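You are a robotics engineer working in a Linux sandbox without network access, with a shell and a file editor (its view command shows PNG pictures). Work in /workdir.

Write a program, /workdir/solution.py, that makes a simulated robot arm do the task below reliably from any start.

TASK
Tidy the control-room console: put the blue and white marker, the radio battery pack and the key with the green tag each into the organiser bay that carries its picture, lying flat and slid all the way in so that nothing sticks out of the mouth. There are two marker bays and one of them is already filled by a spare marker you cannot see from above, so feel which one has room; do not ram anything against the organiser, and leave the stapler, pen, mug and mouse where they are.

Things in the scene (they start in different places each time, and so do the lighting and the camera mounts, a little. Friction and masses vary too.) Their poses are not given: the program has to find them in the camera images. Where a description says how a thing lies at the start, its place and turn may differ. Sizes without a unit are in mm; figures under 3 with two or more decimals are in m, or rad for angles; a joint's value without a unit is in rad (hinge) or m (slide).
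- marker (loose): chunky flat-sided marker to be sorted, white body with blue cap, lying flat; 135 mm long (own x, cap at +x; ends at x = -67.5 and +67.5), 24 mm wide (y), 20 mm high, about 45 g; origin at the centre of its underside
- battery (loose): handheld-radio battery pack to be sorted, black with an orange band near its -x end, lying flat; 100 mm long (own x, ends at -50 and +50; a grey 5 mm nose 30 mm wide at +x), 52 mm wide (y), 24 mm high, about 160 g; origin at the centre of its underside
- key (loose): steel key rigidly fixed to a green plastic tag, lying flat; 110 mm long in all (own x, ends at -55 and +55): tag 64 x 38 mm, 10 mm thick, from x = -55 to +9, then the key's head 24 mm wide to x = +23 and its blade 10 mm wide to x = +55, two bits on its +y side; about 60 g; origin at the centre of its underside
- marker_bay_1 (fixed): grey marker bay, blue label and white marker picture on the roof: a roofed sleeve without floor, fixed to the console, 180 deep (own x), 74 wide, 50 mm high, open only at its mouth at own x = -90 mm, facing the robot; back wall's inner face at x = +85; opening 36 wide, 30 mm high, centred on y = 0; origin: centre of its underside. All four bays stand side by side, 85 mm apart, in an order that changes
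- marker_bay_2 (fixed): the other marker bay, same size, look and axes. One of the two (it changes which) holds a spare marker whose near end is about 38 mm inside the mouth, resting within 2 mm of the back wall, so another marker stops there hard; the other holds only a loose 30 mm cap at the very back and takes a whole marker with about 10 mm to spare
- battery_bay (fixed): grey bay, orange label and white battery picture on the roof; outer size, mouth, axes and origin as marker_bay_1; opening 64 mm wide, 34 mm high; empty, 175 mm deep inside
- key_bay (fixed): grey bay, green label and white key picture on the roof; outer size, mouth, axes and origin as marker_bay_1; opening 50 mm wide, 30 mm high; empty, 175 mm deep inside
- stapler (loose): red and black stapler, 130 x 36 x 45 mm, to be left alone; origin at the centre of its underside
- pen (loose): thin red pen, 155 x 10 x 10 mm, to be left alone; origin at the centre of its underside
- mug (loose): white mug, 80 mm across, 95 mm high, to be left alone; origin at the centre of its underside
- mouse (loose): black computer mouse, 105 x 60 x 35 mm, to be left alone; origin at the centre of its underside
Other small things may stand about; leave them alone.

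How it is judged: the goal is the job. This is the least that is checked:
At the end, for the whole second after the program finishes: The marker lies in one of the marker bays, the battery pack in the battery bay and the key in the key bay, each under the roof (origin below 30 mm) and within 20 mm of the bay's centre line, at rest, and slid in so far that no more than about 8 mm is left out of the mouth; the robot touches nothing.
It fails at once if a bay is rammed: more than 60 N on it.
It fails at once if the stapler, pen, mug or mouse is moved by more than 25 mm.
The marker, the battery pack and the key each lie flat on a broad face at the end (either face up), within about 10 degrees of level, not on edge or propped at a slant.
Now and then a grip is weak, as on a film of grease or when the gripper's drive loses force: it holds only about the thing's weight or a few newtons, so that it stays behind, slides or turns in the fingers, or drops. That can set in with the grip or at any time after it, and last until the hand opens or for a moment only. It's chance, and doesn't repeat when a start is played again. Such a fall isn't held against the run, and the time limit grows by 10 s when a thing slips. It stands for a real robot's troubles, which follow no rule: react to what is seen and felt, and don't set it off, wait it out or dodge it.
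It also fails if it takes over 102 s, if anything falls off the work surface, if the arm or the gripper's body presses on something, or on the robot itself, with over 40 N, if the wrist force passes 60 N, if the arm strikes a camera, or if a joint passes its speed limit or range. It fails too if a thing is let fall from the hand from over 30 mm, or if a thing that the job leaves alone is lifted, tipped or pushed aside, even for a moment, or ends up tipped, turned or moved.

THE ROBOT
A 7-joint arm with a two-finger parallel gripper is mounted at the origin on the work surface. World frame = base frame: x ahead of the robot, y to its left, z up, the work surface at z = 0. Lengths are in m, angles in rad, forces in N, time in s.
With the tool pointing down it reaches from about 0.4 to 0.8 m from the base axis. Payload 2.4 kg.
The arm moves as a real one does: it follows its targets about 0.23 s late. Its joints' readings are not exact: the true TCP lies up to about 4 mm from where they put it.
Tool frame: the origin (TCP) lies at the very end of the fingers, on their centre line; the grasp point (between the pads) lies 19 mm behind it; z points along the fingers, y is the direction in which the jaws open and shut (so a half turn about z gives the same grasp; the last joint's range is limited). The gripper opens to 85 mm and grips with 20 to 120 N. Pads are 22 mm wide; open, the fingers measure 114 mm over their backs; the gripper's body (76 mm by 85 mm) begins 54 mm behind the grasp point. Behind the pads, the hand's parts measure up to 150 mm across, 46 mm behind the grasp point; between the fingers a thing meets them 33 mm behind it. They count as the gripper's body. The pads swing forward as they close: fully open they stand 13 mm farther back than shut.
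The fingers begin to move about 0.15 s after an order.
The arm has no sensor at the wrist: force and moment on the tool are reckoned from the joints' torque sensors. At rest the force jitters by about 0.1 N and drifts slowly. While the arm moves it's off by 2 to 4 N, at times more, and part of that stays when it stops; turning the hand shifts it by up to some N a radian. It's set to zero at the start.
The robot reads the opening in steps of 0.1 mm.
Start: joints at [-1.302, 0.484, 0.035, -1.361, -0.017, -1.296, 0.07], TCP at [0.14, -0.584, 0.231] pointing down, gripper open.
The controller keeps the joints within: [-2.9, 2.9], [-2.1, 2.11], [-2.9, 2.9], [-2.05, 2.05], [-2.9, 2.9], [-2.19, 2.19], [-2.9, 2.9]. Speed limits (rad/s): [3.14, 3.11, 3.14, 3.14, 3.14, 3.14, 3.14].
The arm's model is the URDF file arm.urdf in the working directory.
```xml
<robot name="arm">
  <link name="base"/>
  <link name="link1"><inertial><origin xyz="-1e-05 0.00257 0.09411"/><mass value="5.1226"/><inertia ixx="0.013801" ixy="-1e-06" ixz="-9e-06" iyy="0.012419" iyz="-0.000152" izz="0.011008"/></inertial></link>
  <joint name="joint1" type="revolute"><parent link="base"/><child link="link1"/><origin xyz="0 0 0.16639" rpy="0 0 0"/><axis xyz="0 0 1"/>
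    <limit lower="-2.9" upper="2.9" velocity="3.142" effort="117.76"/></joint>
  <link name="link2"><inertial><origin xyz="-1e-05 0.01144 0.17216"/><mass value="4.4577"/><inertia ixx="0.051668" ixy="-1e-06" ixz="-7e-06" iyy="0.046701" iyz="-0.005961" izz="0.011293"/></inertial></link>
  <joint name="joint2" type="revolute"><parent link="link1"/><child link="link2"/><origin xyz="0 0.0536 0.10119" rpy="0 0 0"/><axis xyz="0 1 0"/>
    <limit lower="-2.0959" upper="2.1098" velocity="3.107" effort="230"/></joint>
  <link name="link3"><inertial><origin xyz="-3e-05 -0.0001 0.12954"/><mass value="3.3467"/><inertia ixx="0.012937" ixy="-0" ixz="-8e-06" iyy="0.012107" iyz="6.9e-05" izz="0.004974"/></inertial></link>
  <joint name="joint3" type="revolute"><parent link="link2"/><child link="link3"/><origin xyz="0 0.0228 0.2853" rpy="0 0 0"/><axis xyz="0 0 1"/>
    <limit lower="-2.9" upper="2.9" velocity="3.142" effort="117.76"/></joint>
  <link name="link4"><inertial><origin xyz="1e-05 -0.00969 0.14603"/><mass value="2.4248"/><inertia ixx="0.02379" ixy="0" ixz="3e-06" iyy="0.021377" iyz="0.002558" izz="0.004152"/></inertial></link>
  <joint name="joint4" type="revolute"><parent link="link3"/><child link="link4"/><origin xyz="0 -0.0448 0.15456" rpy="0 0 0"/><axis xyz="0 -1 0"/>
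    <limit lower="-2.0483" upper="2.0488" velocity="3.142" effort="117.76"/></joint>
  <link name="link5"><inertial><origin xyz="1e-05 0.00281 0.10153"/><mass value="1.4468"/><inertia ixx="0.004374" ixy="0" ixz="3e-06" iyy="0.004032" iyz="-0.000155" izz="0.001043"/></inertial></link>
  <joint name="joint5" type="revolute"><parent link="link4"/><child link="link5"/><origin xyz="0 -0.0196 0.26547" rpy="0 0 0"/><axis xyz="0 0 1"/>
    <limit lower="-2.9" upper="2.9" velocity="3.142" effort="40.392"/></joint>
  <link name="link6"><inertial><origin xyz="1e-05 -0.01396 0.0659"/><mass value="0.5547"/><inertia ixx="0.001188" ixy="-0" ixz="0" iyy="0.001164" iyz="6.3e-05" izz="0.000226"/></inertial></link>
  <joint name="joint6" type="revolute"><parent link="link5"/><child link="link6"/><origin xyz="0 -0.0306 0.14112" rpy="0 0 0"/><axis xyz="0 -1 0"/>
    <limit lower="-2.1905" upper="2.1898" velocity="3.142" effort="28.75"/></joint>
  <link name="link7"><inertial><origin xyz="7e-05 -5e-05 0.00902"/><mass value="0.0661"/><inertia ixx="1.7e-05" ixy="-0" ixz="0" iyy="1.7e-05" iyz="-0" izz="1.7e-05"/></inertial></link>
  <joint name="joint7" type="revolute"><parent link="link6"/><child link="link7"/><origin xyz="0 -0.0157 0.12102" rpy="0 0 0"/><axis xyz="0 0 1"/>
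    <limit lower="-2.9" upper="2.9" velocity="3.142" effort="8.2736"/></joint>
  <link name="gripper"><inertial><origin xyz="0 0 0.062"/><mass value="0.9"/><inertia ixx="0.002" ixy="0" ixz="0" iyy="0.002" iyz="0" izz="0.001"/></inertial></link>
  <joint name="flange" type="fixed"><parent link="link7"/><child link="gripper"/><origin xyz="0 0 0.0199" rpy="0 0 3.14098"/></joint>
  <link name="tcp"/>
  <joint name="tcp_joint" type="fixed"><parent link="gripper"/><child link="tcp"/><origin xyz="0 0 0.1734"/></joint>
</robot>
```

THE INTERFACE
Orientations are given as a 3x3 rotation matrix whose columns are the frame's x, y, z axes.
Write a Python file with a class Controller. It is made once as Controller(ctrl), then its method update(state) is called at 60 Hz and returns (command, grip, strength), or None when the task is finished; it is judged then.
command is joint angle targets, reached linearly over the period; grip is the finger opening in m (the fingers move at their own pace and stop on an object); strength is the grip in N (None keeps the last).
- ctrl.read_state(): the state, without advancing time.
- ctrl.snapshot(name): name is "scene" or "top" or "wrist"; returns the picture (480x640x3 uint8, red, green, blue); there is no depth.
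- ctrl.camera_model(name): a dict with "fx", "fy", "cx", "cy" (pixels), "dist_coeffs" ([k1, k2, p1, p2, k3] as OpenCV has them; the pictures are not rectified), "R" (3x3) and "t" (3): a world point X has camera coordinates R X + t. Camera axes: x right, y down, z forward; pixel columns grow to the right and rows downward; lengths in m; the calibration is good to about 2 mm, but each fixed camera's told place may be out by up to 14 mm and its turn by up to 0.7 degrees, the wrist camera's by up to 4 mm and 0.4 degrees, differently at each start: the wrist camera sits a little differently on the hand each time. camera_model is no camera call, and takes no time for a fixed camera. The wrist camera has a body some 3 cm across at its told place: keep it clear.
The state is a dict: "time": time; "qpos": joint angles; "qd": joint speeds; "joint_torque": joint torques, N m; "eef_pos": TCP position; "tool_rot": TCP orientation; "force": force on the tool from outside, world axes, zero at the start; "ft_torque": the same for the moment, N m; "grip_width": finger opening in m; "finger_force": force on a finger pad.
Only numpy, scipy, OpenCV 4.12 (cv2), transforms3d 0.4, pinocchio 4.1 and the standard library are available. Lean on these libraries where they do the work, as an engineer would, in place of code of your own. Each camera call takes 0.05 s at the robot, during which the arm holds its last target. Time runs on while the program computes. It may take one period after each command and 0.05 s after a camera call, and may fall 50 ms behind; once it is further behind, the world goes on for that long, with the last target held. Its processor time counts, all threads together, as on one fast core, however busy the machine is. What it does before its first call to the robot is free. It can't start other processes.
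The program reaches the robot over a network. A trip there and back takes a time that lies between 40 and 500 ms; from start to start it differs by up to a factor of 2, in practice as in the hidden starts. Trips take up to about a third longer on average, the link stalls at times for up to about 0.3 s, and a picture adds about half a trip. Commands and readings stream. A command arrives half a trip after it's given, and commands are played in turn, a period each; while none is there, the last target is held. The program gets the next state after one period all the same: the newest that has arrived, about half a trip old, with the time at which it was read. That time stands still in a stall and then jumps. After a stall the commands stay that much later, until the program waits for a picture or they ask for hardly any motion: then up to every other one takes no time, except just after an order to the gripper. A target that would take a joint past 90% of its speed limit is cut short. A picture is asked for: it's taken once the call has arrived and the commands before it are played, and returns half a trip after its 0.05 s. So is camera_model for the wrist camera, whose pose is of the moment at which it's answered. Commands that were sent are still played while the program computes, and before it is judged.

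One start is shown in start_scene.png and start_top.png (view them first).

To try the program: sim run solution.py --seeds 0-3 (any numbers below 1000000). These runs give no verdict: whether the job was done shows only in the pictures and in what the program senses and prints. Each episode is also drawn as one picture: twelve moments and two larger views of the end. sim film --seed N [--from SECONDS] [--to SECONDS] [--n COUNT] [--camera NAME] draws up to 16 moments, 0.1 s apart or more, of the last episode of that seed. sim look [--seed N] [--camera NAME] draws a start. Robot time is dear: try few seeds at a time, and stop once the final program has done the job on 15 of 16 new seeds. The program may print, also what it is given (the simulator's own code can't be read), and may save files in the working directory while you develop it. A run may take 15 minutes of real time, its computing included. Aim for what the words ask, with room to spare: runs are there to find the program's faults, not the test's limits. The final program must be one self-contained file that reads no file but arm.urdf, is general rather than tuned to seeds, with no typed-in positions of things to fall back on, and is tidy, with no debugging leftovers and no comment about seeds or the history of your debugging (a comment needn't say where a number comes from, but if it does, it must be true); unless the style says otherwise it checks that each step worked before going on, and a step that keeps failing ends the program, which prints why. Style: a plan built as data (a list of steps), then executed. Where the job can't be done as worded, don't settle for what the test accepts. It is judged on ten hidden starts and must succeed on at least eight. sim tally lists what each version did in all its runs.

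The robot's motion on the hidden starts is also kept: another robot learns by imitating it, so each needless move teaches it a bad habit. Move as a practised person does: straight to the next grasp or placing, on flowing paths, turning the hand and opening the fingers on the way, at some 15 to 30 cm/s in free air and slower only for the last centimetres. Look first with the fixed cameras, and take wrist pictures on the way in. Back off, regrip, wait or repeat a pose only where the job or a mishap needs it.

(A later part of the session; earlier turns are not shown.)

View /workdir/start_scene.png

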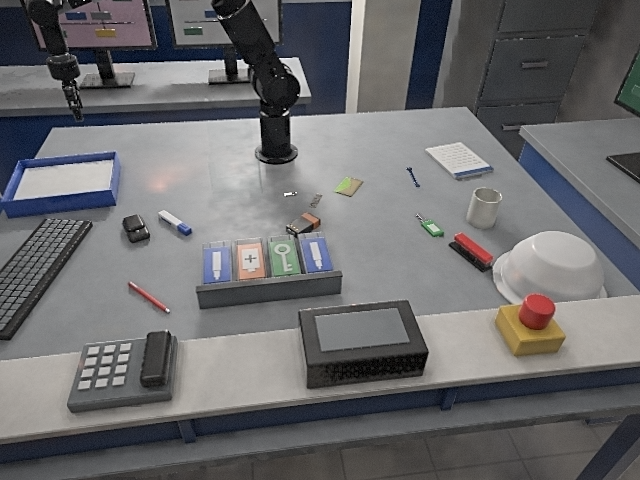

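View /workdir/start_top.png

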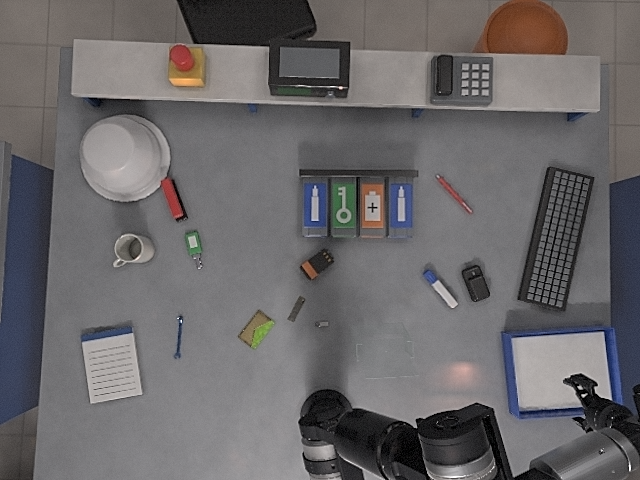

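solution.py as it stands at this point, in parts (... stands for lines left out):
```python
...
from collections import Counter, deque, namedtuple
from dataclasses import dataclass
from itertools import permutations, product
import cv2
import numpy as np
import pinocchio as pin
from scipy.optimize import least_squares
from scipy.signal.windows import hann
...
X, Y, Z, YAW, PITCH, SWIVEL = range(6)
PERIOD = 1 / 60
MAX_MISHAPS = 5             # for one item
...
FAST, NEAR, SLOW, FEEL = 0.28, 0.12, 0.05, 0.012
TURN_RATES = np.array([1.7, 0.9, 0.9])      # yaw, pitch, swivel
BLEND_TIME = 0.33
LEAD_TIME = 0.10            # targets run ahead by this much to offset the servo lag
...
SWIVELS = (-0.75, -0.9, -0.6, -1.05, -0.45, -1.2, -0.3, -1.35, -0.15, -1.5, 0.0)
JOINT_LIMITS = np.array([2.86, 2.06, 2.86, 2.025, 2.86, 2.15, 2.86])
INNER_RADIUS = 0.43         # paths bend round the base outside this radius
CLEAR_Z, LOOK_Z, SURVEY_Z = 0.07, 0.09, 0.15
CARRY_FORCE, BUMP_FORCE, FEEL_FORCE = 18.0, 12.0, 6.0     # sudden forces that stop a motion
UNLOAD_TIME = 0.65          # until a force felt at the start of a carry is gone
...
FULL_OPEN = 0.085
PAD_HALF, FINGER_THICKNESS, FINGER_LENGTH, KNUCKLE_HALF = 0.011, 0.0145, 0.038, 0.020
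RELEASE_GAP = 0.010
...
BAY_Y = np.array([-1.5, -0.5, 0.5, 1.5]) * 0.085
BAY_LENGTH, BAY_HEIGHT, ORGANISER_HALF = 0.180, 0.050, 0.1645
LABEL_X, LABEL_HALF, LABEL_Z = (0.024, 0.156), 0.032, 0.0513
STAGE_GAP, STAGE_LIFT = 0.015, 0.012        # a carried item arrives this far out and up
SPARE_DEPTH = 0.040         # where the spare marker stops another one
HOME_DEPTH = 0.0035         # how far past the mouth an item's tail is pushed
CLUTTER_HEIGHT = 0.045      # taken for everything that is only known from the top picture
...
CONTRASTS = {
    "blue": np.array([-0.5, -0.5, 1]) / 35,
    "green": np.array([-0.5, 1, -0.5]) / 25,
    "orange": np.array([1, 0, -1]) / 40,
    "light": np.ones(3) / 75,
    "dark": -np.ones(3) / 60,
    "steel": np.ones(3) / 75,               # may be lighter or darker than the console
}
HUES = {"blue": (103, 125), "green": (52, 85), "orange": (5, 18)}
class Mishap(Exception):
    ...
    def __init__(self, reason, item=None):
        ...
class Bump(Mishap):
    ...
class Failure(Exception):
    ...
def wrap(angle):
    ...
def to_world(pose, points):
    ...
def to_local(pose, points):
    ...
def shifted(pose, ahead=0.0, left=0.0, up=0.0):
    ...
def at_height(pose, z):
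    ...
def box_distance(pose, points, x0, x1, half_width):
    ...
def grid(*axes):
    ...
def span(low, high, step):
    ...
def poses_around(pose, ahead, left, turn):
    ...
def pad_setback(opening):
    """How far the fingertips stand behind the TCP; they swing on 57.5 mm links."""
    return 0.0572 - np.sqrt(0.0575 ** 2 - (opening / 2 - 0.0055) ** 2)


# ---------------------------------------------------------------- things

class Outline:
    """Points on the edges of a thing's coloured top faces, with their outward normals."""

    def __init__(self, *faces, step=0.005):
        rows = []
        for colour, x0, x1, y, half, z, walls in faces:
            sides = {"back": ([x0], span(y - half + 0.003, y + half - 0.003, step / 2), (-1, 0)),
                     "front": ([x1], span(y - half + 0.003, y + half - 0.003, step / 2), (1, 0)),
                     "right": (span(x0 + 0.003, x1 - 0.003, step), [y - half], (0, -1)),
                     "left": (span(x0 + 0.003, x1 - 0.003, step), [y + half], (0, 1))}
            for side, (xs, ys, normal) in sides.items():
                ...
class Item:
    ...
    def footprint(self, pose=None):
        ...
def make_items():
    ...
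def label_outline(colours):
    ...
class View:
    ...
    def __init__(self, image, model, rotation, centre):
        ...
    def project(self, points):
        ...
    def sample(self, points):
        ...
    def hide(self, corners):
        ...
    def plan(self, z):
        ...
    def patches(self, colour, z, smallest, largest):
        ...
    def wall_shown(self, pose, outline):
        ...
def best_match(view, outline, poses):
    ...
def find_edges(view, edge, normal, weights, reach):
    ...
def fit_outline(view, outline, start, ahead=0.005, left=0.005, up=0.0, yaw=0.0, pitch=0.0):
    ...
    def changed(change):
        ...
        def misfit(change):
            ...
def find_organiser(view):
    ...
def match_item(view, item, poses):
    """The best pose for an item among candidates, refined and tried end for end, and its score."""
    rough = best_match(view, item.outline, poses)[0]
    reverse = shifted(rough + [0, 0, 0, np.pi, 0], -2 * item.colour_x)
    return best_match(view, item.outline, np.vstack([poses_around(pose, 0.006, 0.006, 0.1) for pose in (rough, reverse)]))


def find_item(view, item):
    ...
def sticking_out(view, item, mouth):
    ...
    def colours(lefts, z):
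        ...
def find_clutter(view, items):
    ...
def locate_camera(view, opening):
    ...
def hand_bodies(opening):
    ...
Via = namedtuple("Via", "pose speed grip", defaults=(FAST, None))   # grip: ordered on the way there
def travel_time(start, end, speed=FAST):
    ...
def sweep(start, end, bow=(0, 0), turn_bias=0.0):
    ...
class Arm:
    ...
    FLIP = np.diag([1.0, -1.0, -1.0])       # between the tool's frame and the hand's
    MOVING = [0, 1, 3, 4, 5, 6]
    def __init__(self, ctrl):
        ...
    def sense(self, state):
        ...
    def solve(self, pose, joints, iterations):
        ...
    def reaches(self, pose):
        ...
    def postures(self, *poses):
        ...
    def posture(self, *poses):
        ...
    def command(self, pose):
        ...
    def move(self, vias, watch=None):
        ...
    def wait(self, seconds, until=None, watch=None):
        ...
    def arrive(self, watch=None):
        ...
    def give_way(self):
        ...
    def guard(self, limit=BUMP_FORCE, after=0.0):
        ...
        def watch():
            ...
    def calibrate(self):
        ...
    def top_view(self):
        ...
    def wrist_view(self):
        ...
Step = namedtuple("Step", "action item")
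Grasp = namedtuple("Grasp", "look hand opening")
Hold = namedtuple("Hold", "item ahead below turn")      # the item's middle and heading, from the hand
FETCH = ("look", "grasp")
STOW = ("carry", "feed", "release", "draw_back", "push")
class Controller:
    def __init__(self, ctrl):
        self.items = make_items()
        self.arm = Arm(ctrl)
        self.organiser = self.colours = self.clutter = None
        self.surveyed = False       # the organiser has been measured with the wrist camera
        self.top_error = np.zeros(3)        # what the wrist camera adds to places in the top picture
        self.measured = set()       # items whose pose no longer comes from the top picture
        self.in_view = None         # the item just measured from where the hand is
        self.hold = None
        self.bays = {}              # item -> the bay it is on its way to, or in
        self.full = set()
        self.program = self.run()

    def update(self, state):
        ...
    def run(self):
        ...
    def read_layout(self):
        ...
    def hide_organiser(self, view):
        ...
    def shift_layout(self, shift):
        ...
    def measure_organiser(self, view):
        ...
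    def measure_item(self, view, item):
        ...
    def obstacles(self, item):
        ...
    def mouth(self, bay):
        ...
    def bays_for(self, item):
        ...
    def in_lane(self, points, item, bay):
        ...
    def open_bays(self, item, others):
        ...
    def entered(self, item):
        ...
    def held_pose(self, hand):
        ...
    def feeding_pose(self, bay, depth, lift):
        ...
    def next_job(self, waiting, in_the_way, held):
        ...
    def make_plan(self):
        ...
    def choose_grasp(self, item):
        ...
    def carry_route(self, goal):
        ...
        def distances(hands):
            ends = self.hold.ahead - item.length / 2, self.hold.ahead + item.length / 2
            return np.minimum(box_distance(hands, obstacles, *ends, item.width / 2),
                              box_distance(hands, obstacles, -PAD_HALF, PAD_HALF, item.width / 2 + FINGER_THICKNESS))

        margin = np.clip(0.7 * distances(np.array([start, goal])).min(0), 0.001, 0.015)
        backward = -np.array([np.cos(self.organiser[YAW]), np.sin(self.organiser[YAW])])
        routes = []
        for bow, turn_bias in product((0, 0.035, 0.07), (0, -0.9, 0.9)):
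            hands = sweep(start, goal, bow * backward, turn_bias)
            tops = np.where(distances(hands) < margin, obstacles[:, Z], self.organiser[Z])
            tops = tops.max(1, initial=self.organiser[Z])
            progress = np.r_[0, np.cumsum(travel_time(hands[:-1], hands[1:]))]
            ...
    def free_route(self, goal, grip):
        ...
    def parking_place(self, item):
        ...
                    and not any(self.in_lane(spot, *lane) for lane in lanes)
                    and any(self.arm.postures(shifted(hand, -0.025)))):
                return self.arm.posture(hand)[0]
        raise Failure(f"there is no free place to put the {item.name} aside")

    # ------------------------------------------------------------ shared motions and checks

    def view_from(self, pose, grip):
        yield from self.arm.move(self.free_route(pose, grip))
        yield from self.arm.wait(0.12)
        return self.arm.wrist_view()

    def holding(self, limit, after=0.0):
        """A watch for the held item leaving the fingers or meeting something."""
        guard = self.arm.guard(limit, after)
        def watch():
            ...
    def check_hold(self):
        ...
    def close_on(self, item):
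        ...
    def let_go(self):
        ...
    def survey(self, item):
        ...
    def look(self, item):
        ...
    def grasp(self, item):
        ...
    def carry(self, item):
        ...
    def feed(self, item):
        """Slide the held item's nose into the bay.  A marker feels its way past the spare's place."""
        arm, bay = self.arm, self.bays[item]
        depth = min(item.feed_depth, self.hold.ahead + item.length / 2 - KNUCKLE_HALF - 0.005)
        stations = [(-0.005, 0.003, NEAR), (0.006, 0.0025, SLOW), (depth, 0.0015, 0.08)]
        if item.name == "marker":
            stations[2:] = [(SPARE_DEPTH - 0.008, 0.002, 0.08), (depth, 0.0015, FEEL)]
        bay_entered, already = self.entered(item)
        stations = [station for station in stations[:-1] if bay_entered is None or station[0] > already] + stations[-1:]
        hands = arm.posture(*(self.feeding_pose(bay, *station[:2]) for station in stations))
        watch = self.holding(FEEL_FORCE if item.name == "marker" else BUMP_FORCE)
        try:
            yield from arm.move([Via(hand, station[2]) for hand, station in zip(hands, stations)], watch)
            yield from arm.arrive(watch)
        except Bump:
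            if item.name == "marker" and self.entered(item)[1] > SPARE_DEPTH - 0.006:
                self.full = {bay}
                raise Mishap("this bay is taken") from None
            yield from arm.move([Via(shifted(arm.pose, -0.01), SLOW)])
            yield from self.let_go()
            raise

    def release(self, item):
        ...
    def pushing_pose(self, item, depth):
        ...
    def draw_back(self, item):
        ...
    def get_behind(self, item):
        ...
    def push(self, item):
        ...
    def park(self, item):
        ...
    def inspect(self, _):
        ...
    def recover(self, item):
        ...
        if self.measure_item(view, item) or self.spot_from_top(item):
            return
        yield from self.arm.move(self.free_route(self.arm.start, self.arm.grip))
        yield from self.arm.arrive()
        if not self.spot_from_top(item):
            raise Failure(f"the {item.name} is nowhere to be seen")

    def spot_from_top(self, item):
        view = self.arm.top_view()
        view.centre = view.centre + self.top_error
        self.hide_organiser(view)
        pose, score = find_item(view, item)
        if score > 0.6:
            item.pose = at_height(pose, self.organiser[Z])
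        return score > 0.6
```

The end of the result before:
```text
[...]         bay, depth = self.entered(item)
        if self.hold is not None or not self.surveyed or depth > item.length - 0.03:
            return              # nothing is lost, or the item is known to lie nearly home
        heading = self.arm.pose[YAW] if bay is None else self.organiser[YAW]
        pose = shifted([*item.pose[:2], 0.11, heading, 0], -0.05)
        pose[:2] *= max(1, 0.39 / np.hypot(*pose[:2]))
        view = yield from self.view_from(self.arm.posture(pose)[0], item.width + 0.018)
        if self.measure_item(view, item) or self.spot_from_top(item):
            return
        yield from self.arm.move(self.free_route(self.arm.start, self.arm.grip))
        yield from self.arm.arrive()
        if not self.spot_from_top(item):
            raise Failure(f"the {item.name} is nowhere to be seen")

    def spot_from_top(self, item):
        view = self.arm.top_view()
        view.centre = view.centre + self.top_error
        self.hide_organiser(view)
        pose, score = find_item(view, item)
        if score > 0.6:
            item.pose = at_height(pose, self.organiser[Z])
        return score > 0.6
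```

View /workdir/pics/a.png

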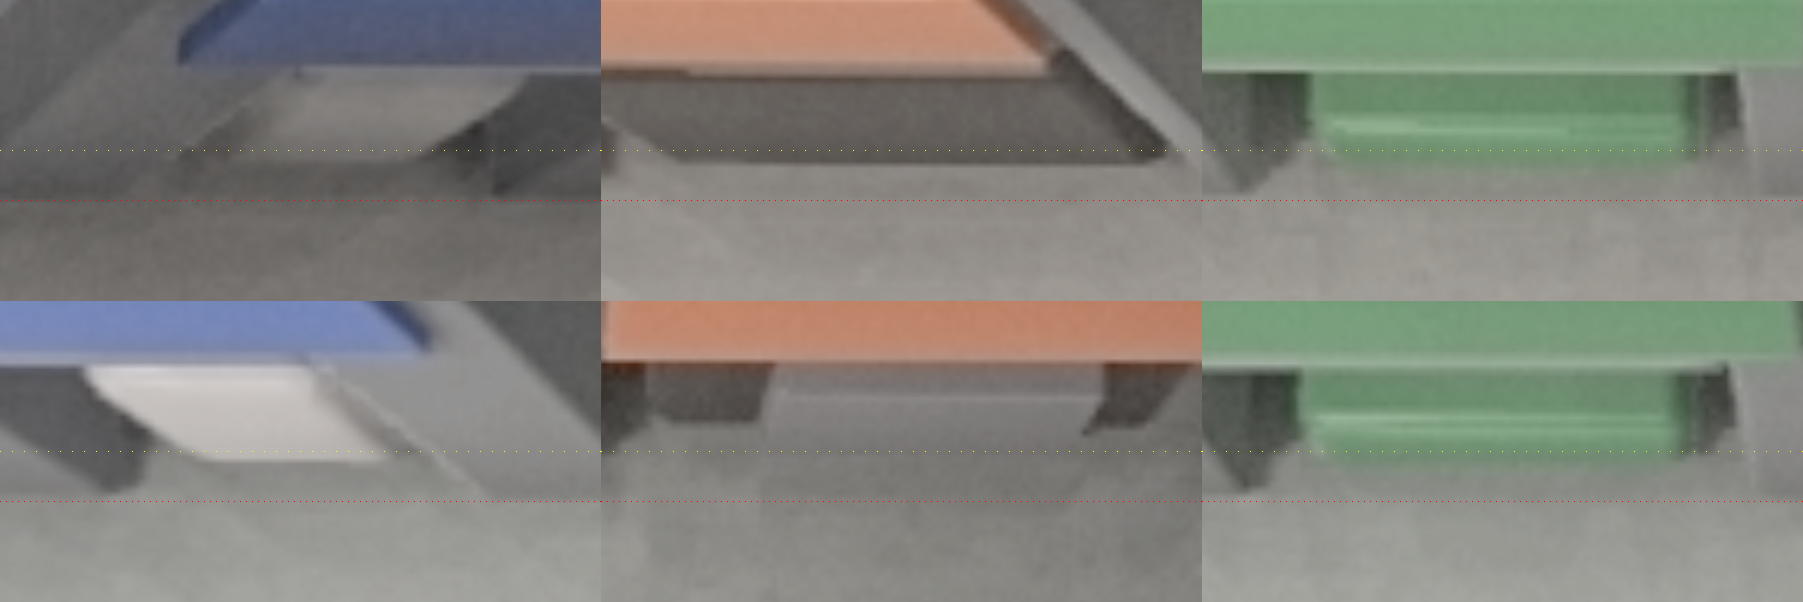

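```bash
cd /workdir; python3 - <<'E'
s=open('solution.py').read()
def rep(a,b):
    global s
    assert a in s,a
    s=s.replace(a,b)
rep('''    return best_match(view, item.outline, np.vstack([poses_around(pose, 0.006, 0.006, 0.1) for pose in (rough, reverse)]))
''','''    nearby = np.vstack([poses_around(pose, 0.006, 0.006, 0.1) for pose in (rough, reverse)])
    return best_match(view, item.outline, nearby)
''')
rep("stand behind the TCP; they swing on 57.5 mm links.","stand behind the TCP, as they swing back on an arc when opening.")
i=s.index("        self.surveyed = False "); j=s.index("        self.program = ")
s=s[:i]+'''        self.surveyed = False           # the organiser has been measured with the wrist camera
        self.top_error = np.zeros(3)    # what has to be added to places in the top picture
        self.measured = set()           # items whose pose no longer comes from the top picture
        self.in_view = None             # the item just measured from where the hand is
        self.hold = None
        self.bays = {}                  # item -> the bay it is on its way to, or in
        self.full = set()               # the bay last felt to hold the spare marker
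'''+s[j:]
rep('''    """Points on the edges of a thing's coloured top faces, with their outward normals."""
''','''    """Points on the edges of a thing's coloured top faces, with their outward normals.

    A face is (colour, least x, greatest x, middle y, half width, z, sides that have a wall below).
    """
''')
rep("        stations = [(-0.005,","        # Each station is (depth of the nose, height above the console, speed).\n        stations = [(-0.005,")
rep("            progress = np.r_[0,","            # Ramp up before and down after whatever has to be passed over, with no dip in between.\n            progress = np.r_[0,")
rep('''    def spot_from_top(self, item):
''','''    def spot_from_top(self, item):
        """Take an item's pose from a new top picture; returns whether it was seen."""
''')
rep('''    def view_from(self, pose, grip):
''','''    def view_from(self, pose, grip):
        """Go to a pose, opening the fingers on the way, and take a wrist picture."""
''')
rep("if item.name == \"marker\" and self.entered","if item.name == \"marker\" and self.entered")
open('solution.py','w').write(s)
E
awk 'length>120' solution.py; sim run solution.py --seeds 1000-1003; sim run solution.py --seeds 1004-1007
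```

```text
seed 1000: ran (39.23 s, 0.47 s of it while the program computed)
  peaks (forces smoothed over 0.04 s; joint_speed as a share of its limit): {'wrist_N': 11.4, 'joint_speed': 0.62}
  printed:
    feed marker: this bay is taken
    All three items are in their bays.
seed 1001: ran (35.08 s, 0.4 s of it while the program computed)
  peaks (forces smoothed over 0.04 s; joint_speed as a share of its limit): {'wrist_N': 7.41, 'joint_speed': 0.56}
  printed:
    All three items are in their bays.
seed 1002: ran (36.06 s, 0.5 s of it while the program computed)
  peaks (forces smoothed over 0.04 s; joint_speed as a share of its limit): {'wrist_N': 10.46, 'joint_speed': 0.48}
  printed:
    All three items are in their bays.
seed 1003: ran (41.26 s, 0.5 s of it while the program computed)
  peaks (forces smoothed over 0.04 s; joint_speed as a share of its limit): {'wrist_N': 17.68, 'joint_speed': 0.65}
  printed:
    feed marker: this bay is taken
    All three items are in their bays.
seed 1000 drawn, picture: /workdir/pics/film_21_1000.png
seed 1001 drawn, picture: /workdir/pics/film_21_1001.png
seed 1002 drawn, picture: /workdir/pics/film_21_1002.png
seed 1003 drawn, picture: /workdir/pics/film_21_1003.png
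4 run
seed 1004: ran (42.62 s, 0.36 s of it while the program computed)
  peaks (forces smoothed over 0.04 s; joint_speed as a share of its limit): {'wrist_N': 9.3, 'joint_speed': 0.54}
  printed:
    carry key: it slipped out of the fingers
    All three items are in their bays.
seed 1005: stopped at 15.60 s: the force at the wrist passed 60 N (15.6 s, 0.36 s of it while the program computed)
  peaks (forces smoothed over 0.04 s; joint_speed as a share of its limit): {'wrist_N': 61.19, 'joint_speed': 0.36}
  printed:
    carry marker: it has moved in the fingers
    push marker: the hand met 14 N
seed 1006: ran (40.52 s, 0.34 s of it while the program computed)
  peaks (forces smoothed over 0.04 s; joint_speed as a share of its limit): {'wrist_N': 10.03, 'joint_speed': 0.57}
  printed:
    feed marker: this bay is taken
    All three items are in their bays.
seed 1007: ran (64.75 s, 0.4 s of it while the program computed)
  peaks (forces smoothed over 0.04 s; joint_speed as a share of its limit): {'wrist_N': 13.7, 'joint_speed': 0.57}
  printed:
    carry marker: it has moved in the fingers
    feed marker: this bay is taken
    carry marker: it has moved in the fingers
    carry battery: it has moved in the fingers
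    carry battery: it has moved in the fingers
    carry battery: it has moved in the fingers
    carry battery: it has moved in the fingers
    carry battery: it has moved in the fingers
    carry battery: it has moved in the fingers
    Giving up: 'carry' keeps failing for the battery.
seed 1004 drawn, picture: /workdir/pics/film_25_1004.png
seed 1005 drawn, picture: /workdir/pics/film_25_1005.png
seed 1006 drawn, picture: /workdir/pics/film_25_1006.png
seed 1007 drawn, picture: /workdir/pics/film_25_1007.png
4 run
```

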